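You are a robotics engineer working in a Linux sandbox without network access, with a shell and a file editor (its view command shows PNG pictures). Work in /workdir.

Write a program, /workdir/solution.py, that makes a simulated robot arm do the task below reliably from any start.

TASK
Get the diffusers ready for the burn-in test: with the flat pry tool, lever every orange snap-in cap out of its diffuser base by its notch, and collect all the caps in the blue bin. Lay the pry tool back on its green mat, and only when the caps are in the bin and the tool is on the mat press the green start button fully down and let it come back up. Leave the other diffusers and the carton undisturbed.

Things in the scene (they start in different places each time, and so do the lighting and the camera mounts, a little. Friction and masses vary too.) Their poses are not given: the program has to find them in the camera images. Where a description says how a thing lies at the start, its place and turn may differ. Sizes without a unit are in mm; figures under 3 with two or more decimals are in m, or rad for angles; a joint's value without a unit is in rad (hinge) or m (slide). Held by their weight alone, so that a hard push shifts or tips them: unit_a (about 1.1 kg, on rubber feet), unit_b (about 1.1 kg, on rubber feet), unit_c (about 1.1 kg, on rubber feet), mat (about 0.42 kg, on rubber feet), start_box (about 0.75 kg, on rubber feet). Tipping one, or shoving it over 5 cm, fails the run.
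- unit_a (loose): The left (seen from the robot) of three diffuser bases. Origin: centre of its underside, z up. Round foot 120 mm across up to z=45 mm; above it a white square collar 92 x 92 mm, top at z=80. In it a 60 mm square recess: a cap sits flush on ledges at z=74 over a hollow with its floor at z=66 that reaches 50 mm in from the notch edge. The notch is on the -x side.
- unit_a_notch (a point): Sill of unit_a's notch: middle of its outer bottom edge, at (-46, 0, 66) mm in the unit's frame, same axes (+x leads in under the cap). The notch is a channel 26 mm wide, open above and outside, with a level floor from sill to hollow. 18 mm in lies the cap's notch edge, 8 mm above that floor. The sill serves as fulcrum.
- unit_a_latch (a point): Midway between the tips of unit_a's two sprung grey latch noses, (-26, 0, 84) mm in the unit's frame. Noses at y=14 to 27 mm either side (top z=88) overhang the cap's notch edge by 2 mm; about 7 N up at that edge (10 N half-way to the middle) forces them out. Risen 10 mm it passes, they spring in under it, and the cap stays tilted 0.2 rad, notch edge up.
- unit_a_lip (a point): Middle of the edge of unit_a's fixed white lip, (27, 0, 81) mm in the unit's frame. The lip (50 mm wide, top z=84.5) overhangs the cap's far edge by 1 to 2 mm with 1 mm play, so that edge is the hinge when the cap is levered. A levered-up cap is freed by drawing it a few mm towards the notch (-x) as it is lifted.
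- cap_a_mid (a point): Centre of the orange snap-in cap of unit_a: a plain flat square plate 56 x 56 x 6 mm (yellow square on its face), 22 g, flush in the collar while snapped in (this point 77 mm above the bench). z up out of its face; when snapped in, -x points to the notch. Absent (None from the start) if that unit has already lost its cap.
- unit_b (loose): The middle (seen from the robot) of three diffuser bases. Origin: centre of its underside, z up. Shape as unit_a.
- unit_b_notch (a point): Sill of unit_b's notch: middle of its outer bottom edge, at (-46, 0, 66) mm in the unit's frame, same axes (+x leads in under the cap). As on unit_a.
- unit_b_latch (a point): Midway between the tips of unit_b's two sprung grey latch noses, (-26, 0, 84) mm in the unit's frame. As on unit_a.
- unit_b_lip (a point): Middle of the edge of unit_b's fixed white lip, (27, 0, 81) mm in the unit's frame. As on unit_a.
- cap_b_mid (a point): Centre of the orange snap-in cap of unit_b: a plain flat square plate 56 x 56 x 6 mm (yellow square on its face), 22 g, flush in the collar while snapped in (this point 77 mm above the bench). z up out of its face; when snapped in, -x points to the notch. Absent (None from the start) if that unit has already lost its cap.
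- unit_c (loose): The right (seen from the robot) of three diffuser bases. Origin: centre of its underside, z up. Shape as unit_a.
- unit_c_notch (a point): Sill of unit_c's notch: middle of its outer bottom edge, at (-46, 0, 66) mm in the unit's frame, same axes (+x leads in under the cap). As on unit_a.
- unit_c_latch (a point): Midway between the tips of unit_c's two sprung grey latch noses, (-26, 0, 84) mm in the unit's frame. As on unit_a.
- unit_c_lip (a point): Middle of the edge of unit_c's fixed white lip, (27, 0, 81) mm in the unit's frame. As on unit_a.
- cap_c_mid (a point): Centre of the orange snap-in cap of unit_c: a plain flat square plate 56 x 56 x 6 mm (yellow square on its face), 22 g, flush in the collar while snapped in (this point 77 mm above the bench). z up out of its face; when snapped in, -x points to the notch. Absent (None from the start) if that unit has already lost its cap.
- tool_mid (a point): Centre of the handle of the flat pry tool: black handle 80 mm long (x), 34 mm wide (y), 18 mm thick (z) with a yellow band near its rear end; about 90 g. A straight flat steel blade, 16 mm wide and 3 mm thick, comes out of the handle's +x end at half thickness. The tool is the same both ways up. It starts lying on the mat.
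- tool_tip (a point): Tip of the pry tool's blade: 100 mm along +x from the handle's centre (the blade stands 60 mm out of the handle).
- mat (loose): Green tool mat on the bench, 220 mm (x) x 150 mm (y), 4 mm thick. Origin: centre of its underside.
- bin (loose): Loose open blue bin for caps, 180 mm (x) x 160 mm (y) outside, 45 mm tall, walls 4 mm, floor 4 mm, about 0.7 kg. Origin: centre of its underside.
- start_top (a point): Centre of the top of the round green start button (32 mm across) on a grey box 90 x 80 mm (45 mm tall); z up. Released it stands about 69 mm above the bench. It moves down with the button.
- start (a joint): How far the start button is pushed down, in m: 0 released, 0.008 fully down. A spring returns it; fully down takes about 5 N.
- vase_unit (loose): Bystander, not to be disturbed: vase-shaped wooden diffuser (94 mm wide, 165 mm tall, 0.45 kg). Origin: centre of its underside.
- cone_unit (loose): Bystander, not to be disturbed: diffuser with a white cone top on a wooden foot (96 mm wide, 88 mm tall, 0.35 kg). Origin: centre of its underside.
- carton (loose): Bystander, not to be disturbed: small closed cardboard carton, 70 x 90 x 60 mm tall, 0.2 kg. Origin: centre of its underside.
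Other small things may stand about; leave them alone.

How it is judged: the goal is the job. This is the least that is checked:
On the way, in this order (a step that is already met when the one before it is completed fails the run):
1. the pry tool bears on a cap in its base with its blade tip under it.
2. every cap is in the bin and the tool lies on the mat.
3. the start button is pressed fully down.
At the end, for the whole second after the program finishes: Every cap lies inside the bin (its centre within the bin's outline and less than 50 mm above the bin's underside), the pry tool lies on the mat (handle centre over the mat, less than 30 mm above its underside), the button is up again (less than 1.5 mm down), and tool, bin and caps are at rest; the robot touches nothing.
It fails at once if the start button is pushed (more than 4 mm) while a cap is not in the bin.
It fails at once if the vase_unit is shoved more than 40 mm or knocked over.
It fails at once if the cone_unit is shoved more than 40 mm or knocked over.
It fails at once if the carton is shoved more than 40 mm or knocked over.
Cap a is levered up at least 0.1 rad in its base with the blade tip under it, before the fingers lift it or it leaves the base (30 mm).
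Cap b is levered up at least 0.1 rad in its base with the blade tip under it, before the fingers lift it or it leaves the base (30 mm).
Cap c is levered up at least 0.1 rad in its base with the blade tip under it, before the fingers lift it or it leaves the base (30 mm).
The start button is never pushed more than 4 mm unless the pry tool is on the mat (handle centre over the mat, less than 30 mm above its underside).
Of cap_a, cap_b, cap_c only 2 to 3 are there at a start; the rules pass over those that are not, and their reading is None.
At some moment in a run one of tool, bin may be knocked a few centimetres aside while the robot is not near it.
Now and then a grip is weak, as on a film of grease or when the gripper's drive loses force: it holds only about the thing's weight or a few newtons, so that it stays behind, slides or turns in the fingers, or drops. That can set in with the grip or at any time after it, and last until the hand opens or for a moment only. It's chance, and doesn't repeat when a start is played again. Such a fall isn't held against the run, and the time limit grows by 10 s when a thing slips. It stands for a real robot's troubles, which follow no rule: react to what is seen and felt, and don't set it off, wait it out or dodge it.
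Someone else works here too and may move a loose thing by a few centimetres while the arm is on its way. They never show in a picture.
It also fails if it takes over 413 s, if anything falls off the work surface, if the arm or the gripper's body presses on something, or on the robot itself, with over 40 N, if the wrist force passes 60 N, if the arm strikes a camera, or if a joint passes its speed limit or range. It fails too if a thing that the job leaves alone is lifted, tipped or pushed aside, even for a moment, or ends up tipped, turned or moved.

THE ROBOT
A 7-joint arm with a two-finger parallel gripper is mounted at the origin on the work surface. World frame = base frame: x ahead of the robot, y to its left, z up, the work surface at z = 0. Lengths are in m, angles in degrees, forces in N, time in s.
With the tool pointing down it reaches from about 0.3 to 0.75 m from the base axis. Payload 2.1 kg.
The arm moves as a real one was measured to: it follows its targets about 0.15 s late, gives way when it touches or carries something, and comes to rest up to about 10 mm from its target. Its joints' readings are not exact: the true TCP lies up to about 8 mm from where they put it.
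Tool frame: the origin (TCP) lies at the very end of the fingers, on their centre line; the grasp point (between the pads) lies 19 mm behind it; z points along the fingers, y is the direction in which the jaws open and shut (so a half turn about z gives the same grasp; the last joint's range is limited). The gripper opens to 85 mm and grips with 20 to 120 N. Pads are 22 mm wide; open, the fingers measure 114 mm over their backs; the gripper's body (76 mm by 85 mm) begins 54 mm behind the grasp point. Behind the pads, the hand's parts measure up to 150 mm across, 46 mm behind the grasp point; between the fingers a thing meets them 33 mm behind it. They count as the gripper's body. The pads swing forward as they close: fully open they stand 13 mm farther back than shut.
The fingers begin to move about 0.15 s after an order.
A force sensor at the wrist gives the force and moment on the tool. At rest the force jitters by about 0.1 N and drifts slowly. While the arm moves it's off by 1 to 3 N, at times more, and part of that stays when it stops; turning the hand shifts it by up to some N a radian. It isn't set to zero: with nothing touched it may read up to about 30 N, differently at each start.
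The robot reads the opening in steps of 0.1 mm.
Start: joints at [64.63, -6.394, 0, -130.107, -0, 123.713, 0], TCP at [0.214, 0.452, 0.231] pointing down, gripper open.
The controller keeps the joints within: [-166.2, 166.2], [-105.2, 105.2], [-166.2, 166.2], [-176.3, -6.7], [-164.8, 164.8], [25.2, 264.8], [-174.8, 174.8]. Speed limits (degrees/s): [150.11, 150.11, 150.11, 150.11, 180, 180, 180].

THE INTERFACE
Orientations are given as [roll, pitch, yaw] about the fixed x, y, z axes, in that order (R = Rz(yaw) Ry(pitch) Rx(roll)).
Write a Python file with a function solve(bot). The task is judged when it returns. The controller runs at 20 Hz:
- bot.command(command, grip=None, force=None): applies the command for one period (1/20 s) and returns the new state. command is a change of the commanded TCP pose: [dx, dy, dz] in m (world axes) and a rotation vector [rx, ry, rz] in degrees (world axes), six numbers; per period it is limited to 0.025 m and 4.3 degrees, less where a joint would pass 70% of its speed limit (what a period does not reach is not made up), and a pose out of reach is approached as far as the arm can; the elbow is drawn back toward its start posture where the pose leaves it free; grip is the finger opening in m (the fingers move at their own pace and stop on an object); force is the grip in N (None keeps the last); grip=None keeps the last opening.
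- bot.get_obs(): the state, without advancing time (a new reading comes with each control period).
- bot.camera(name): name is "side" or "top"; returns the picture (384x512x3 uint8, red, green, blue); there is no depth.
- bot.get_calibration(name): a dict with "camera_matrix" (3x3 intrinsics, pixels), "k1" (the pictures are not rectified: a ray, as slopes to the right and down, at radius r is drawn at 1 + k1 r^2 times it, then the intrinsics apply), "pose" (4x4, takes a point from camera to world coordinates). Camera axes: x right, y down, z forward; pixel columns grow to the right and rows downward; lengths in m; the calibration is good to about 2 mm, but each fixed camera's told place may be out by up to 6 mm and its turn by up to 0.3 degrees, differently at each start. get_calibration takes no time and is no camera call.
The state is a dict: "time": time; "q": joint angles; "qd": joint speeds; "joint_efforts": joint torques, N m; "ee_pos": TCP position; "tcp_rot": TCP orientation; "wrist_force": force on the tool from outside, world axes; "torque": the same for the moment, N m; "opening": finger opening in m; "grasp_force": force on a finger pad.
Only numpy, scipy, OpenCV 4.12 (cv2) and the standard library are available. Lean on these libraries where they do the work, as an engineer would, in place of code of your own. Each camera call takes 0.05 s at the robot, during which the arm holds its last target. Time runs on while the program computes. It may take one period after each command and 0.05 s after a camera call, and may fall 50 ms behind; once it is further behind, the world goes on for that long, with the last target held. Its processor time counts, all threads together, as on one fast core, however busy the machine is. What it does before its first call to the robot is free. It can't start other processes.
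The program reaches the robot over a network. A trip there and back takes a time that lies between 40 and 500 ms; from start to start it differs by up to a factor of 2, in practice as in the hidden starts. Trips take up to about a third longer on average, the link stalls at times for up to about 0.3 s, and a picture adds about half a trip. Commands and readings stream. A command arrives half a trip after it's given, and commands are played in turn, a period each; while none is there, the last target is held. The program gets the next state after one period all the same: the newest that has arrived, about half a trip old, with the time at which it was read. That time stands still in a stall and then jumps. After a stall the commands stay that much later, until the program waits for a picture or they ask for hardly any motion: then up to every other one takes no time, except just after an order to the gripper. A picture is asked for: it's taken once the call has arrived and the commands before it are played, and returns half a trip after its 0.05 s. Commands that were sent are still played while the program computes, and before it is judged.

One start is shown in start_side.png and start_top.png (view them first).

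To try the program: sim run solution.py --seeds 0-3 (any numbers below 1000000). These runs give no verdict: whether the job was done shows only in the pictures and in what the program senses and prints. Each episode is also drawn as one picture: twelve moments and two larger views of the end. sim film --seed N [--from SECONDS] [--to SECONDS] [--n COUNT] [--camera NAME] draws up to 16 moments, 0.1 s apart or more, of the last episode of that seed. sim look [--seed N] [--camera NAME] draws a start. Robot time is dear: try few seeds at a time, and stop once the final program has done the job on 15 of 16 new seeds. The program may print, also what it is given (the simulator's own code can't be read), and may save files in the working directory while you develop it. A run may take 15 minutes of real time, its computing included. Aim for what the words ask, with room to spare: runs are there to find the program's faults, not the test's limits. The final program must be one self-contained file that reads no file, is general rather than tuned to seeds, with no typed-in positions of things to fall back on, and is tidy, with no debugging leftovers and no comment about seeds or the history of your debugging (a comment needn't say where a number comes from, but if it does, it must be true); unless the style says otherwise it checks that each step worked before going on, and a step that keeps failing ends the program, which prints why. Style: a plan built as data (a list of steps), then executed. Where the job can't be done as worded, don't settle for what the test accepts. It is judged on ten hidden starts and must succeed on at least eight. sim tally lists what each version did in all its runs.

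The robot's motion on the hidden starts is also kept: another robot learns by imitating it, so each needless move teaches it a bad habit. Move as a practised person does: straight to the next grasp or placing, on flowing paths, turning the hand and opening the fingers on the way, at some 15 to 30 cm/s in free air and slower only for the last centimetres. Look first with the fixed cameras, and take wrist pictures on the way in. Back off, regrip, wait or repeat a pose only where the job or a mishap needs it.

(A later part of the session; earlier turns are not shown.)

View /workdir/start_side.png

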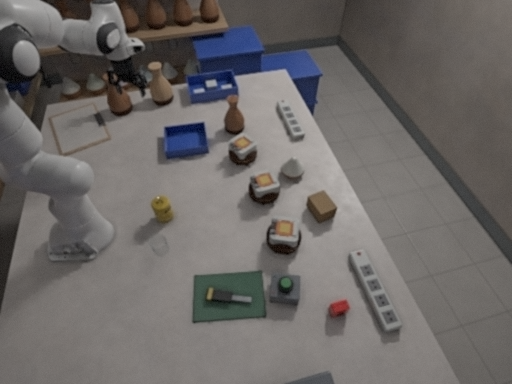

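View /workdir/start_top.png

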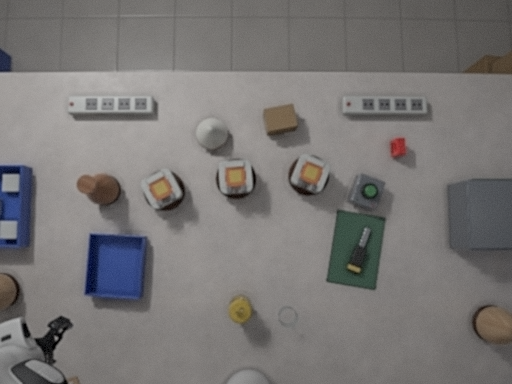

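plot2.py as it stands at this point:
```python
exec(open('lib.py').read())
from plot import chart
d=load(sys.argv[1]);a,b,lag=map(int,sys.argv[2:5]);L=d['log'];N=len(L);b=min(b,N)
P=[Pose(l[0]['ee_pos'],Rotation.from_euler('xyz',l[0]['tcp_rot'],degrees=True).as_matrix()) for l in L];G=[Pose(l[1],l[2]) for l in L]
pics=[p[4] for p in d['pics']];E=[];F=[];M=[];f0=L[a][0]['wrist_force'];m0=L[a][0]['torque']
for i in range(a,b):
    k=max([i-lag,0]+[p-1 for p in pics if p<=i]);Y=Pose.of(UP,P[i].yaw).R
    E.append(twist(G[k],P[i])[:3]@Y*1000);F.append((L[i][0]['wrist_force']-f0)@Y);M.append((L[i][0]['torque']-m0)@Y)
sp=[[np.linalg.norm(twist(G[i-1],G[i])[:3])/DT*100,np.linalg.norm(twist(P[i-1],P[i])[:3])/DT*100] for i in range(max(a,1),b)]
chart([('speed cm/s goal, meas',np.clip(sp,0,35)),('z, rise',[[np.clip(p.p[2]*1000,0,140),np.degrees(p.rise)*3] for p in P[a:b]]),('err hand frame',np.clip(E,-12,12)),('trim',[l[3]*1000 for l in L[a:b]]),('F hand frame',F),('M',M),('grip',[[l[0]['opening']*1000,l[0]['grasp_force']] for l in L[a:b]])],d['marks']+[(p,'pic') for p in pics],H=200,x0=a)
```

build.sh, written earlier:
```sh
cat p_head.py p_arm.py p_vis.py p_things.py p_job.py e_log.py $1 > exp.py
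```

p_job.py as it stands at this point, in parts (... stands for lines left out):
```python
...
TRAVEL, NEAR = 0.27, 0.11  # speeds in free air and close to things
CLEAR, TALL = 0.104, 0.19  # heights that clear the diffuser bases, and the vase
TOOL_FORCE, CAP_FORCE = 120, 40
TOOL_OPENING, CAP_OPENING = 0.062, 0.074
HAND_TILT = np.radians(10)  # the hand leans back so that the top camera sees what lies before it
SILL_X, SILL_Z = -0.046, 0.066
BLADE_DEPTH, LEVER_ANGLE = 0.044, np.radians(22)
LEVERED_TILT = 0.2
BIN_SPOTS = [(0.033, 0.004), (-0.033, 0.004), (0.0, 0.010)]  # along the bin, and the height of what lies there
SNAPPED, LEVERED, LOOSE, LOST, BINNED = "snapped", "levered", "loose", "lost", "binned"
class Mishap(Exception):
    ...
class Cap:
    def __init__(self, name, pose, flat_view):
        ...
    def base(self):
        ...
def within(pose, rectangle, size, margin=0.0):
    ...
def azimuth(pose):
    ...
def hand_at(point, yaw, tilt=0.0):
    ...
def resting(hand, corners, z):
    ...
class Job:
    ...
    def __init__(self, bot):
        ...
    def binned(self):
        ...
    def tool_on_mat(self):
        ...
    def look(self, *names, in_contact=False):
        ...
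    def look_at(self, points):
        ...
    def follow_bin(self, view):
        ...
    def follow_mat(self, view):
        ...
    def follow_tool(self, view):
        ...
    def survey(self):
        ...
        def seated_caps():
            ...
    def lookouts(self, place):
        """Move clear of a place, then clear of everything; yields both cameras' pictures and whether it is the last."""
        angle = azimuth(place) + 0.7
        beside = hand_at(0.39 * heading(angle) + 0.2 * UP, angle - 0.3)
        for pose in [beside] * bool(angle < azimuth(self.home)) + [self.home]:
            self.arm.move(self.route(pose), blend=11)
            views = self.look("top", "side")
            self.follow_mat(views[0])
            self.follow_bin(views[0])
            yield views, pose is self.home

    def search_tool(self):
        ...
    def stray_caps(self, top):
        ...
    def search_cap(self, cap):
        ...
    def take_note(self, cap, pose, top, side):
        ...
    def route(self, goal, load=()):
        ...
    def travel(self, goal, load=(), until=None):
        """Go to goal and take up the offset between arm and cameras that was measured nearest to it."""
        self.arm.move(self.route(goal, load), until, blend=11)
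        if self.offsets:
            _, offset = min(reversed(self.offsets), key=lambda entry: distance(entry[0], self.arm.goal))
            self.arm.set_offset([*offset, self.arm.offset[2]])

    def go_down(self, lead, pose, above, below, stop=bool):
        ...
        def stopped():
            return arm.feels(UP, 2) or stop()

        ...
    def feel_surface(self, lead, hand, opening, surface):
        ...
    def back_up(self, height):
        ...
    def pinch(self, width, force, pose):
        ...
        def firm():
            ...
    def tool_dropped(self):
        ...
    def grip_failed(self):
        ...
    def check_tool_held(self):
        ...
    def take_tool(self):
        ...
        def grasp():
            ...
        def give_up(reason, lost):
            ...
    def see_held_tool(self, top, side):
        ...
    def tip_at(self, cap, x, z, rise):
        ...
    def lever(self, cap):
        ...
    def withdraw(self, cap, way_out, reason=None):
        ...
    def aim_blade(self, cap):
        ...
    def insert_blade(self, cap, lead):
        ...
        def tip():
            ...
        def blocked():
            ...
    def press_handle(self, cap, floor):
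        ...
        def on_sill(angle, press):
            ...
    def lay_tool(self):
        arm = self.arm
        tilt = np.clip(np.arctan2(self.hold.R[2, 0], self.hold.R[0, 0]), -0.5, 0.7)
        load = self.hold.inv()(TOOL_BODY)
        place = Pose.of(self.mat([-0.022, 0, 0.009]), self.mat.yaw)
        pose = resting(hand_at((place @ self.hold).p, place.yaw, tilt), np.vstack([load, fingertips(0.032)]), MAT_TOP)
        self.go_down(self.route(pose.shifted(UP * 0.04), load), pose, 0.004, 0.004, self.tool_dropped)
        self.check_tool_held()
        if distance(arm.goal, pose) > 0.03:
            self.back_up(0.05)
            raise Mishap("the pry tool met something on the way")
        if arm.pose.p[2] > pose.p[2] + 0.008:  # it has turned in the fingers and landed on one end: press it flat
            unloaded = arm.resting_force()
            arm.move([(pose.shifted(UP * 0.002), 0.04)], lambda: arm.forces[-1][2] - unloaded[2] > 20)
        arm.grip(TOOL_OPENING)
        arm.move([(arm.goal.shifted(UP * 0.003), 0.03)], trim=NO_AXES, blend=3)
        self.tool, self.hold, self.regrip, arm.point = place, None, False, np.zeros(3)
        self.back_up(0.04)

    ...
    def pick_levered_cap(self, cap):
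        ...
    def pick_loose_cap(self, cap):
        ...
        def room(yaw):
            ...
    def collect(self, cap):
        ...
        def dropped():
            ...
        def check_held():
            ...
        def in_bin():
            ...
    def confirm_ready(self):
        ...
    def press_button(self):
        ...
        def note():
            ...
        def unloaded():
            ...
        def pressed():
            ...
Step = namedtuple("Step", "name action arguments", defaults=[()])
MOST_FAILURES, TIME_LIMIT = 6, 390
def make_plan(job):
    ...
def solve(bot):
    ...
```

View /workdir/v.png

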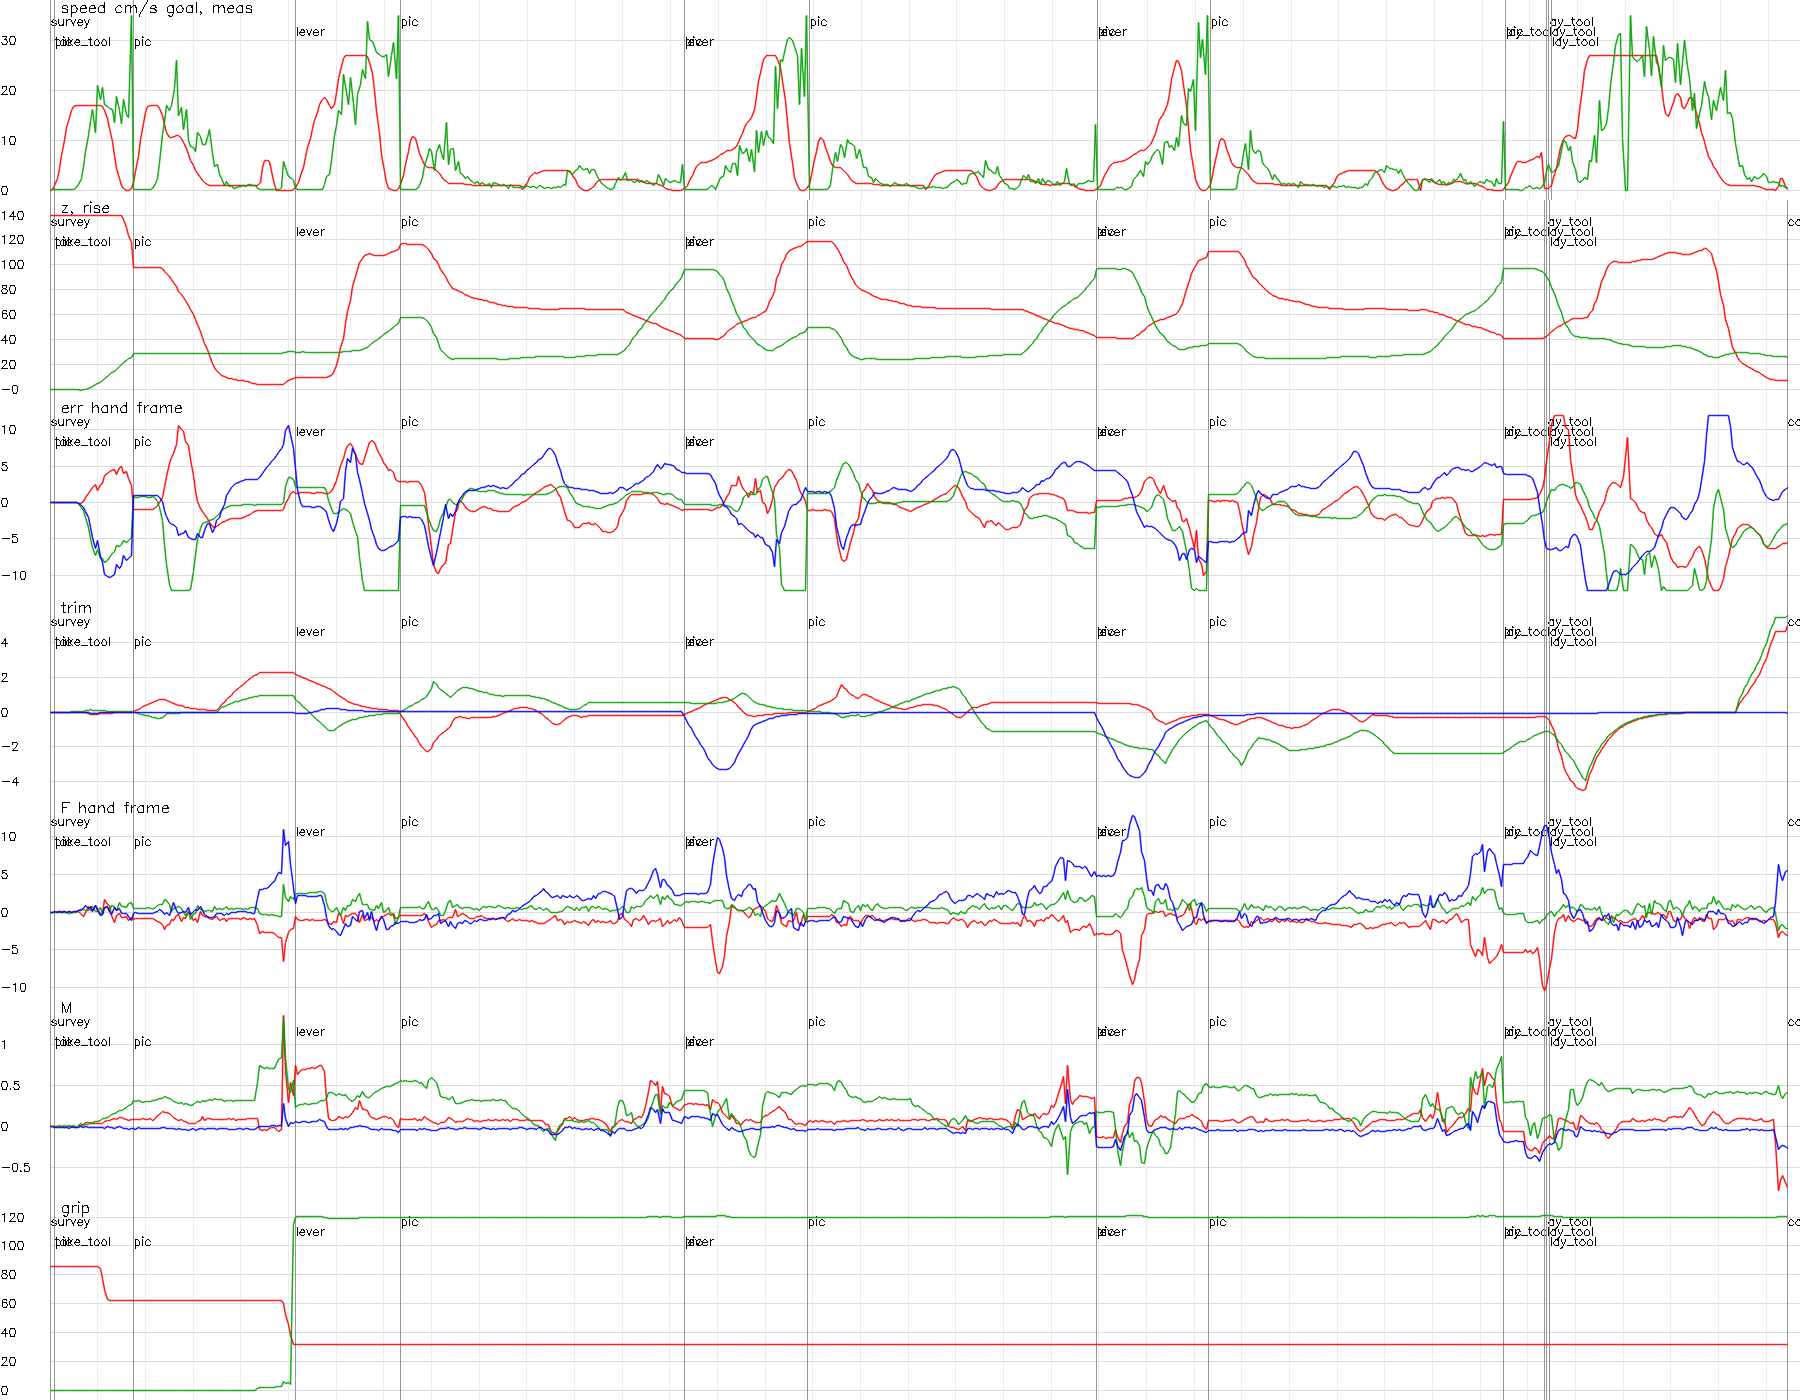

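```bash
cd /workdir && python3 - <<'E'
s=open('p_job.py').read()
s=s.replace("return arm.feels(UP, 2) or stop()","return distance(arm.pose, pose) < 0.03 and arm.feels(UP, 2) or stop()")
s=s.replace('''        if distance(arm.goal, pose) > 0.03:
            self.back_up(0.05)
            raise Mishap("the pry tool met something on the way")
''','')
s=s.replace("self.arm.move(self.route(goal, load), until, blend=11)","self.arm.move(self.route(goal, load), until, NO_AXES, blend=11)")
s=s.replace("self.arm.move(self.route(pose), blend=11)","self.travel(pose)")
open('p_job.py','w').write(s)
E
python3 plot2.py logs/r_32849.pkl 720 1500 11; sh build.sh; sim run exp.py --seeds 9,12 2>&1 | grep -v "^    tool\|side 0"
```

View /workdir/v.png

```text
seed 9: ran (84.73 s, 1.39 s of it while the program computed)
  peaks (forces smoothed over 0.04 s; joint_speed as a share of its limit): {'wrist_N': 20.15, 'joint_speed': 0.47}; upsets: ['bin was moved 22 mm at 36.9 s', 'bin knocked at 39.2 s']
  printed:
    -- 0.0 survey 0
    lag 9 ['(629.9 270.1 80.0 | 30.8 0.0)', '(579.4 -9.9 80.0 | 5.1 0.0)', '(669.6 -169.6 80.0 | -2.6 0.0)'] tool (393.0 -365.7 14.0 | -6.0 0.0) btn (604.0 -372.4 69.0 | 0.0 0.0) mat (410.8 -370.6 4.0 | -3.8 0.0) bin (443.5 382.4 45.0 | -4.8 0.0) [[0.78, 0.17], [0.72, 0.39], [0.31, 0.72], [0.25, 0.03], [0.2, -0.72]]
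    -- 0.7 take_tool 2
      hold (2.6 0.0 -7.7 | 0.0 10.2) off [0.     0.     3.8603]
    -- 8.5 lever 142
    held top 0.90 (-0.6 3.8 0.0 | 0.0 0.0)
      hold (3.2 0.0 -7.7 | 0.0 10.2) off [-0.1164 -3.8207  3.8603]
      tip [-40.6601   1.2331  73.7886]
    13.0 s: could not lever cap 3: the blade missed the notch
    -- 13.0 lever 215
    held top 0.90 (0.4 -0.2 -0.0 | 0.0 0.0)
      hold (2.9 0.0 -7.7 | 0.0 10.2) off [-0.1064 -3.6498  3.8603]
      tip [-37.6762   1.0586  73.4853]
      tilt 0.288339303281977
    -- 20.5 lever 340
    held top 0.96 (-0.8 -2.2 0.1 | 0.0 -0.0)
      hold (3.6 0.0 -7.8 | 0.0 10.2) off [-0.2999 -1.6201  3.8603]
      tip [-38.876   -0.938   72.7557]
      tilt 0.2774320509875296
    -- 29.4 lever 490
    held top 0.95 (2.9 -1.2 -0.5 | 0.0 -0.0)
      hold (0.7 0.0 -7.3 | 0.0 10.2) off [-0.9291 -0.5721  3.8603]
      tip [-38.5568   0.0476  73.0693]
      tilt 0.2233920446297151
    -- 38.6 lay_tool 647
    -- 43.9 collect 753
    -- 54.3 collect 943
    -- 65.0 collect 1136
    -- 74.2 press_button 1302
    button 0.06308321379542484 0.008596852208782979 0.006828537435320733 18.07459620639778
    Done after 83.2 s.
    logs/r_15432.pkl
seed 12: ran (65.23 s, 0.84 s of it while the program computed)
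  peaks (forces smoothed over 0.04 s; joint_speed as a share of its limit): {'wrist_N': 22.31, 'joint_speed': 0.43}; upsets: ['tool knocked at 35.7 s']
  printed:
    -- 0.0 survey 0
    lag 9 ['(610.2 277.4 80.0 | 21.9 0.0)', '(608.4 -44.1 80.0 | 10.9 0.0)'] tool (362.1 -400.7 14.0 | 7.8 0.0) btn (576.7 -364.4 69.0 | 0.0 0.0) mat (368.9 -408.0 4.0 | 0.3 0.0) bin (401.1 409.1 45.0 | 0.7 0.0) [[0.79, 0.08], [0.55, 0.42], [0.25, 0.03], [0.2, -0.73]]
    -- 0.8 take_tool 2
      hold (1.3 0.0 -7.3 | 0.0 9.9) off [0.     0.     3.9418]
    -- 8.7 lever 145
    held top 0.94 (-2.1 1.5 0.2 | -0.0 -0.0)
      hold (3.3 0.0 -7.5 | 0.0 9.9) off [ 0.2902 -1.424   3.9418]
      tip [-37.3479  -1.0728  66.3239]
      tilt 0.32137991736013954
    -- 18.1 lever 305
    held top 0.87 (4.6 -0.9 -0.8 | 0.0 0.0)
      hold (-1.2 0.0 -6.7 | 0.0 9.9) off [-0.0473 -0.6135  3.9418]
      tip [-36.6506  -1.568   66.0587]
      tilt 0.18871919600846732
    -- 27.8 lay_tool 473
    -- 33.7 collect 590
    -- 44.0 collect 776
    -- 54.4 press_button 965
    button 0.06262913598787957 0.008631182473815419 0.006506674609864635 20.816123059835736
    Done after 63.6 s.
    logs/r_56731.pkl
seed 9 drawn, picture: /workdir/pics/film_13_9.png
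seed 12 drawn, picture: /workdir/pics/film_13_12.png
2 run
```

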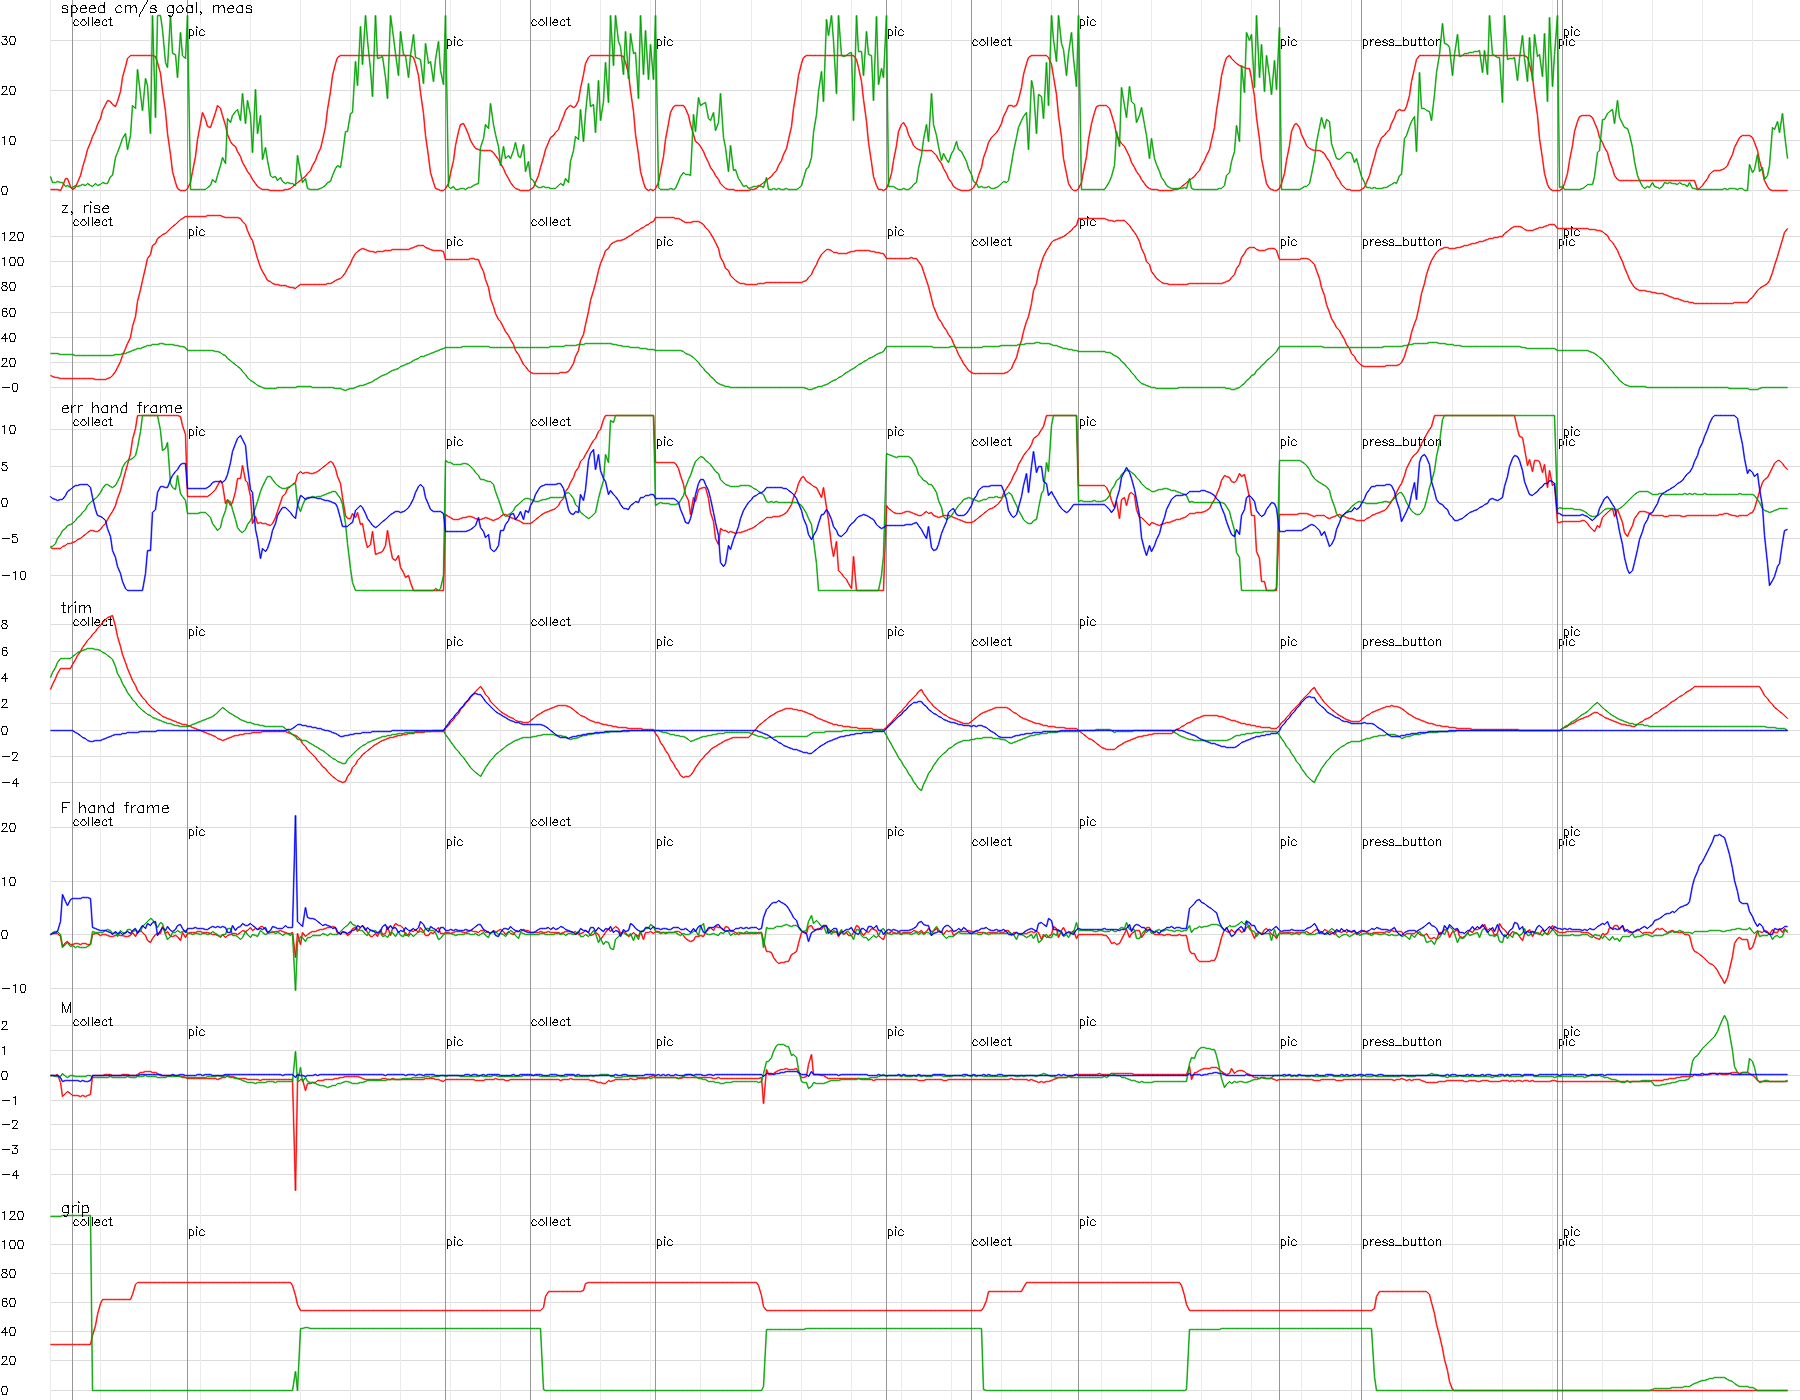

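```bash
cd /workdir && python3 plot2.py logs/r_15432.pkl 0 500 9; cat crops.py; python3 crops.py logs/r_15432.pkl lever
```

View /workdir/v.png

View /workdir/v2.png

```text
from plot import *
from v0 import *
d=load(sys.argv[1]);tags=sys.argv[2].split(',') if len(sys.argv)>2 else None
T=[]
for tag,c,im,s,i,*_ in d['pics']:
    if tags and tag not in tags: continue
    p=Picture(im,d['cal'][c]);u,v=np.clip(p.project(s['ee_pos']+[.06,0,0]).astype(int),45,[512-45,384-45])
    t=cv2.resize(im[v-45:v+45,u-45:u+45],None,fx=3.3,fy=3.3,interpolation=cv2.INTER_CUBIC);cv2.putText(t,f'{tag} {i}',(2,12),0,.45,(255,0,0));T.append(t)
while len(T)%6:T.append(T[0]*0)
cv2.imwrite('v2.png',np.vstack([np.hstack(T[k:k+6]) for k in range(0,len(T),6)])[...,::-1])
```

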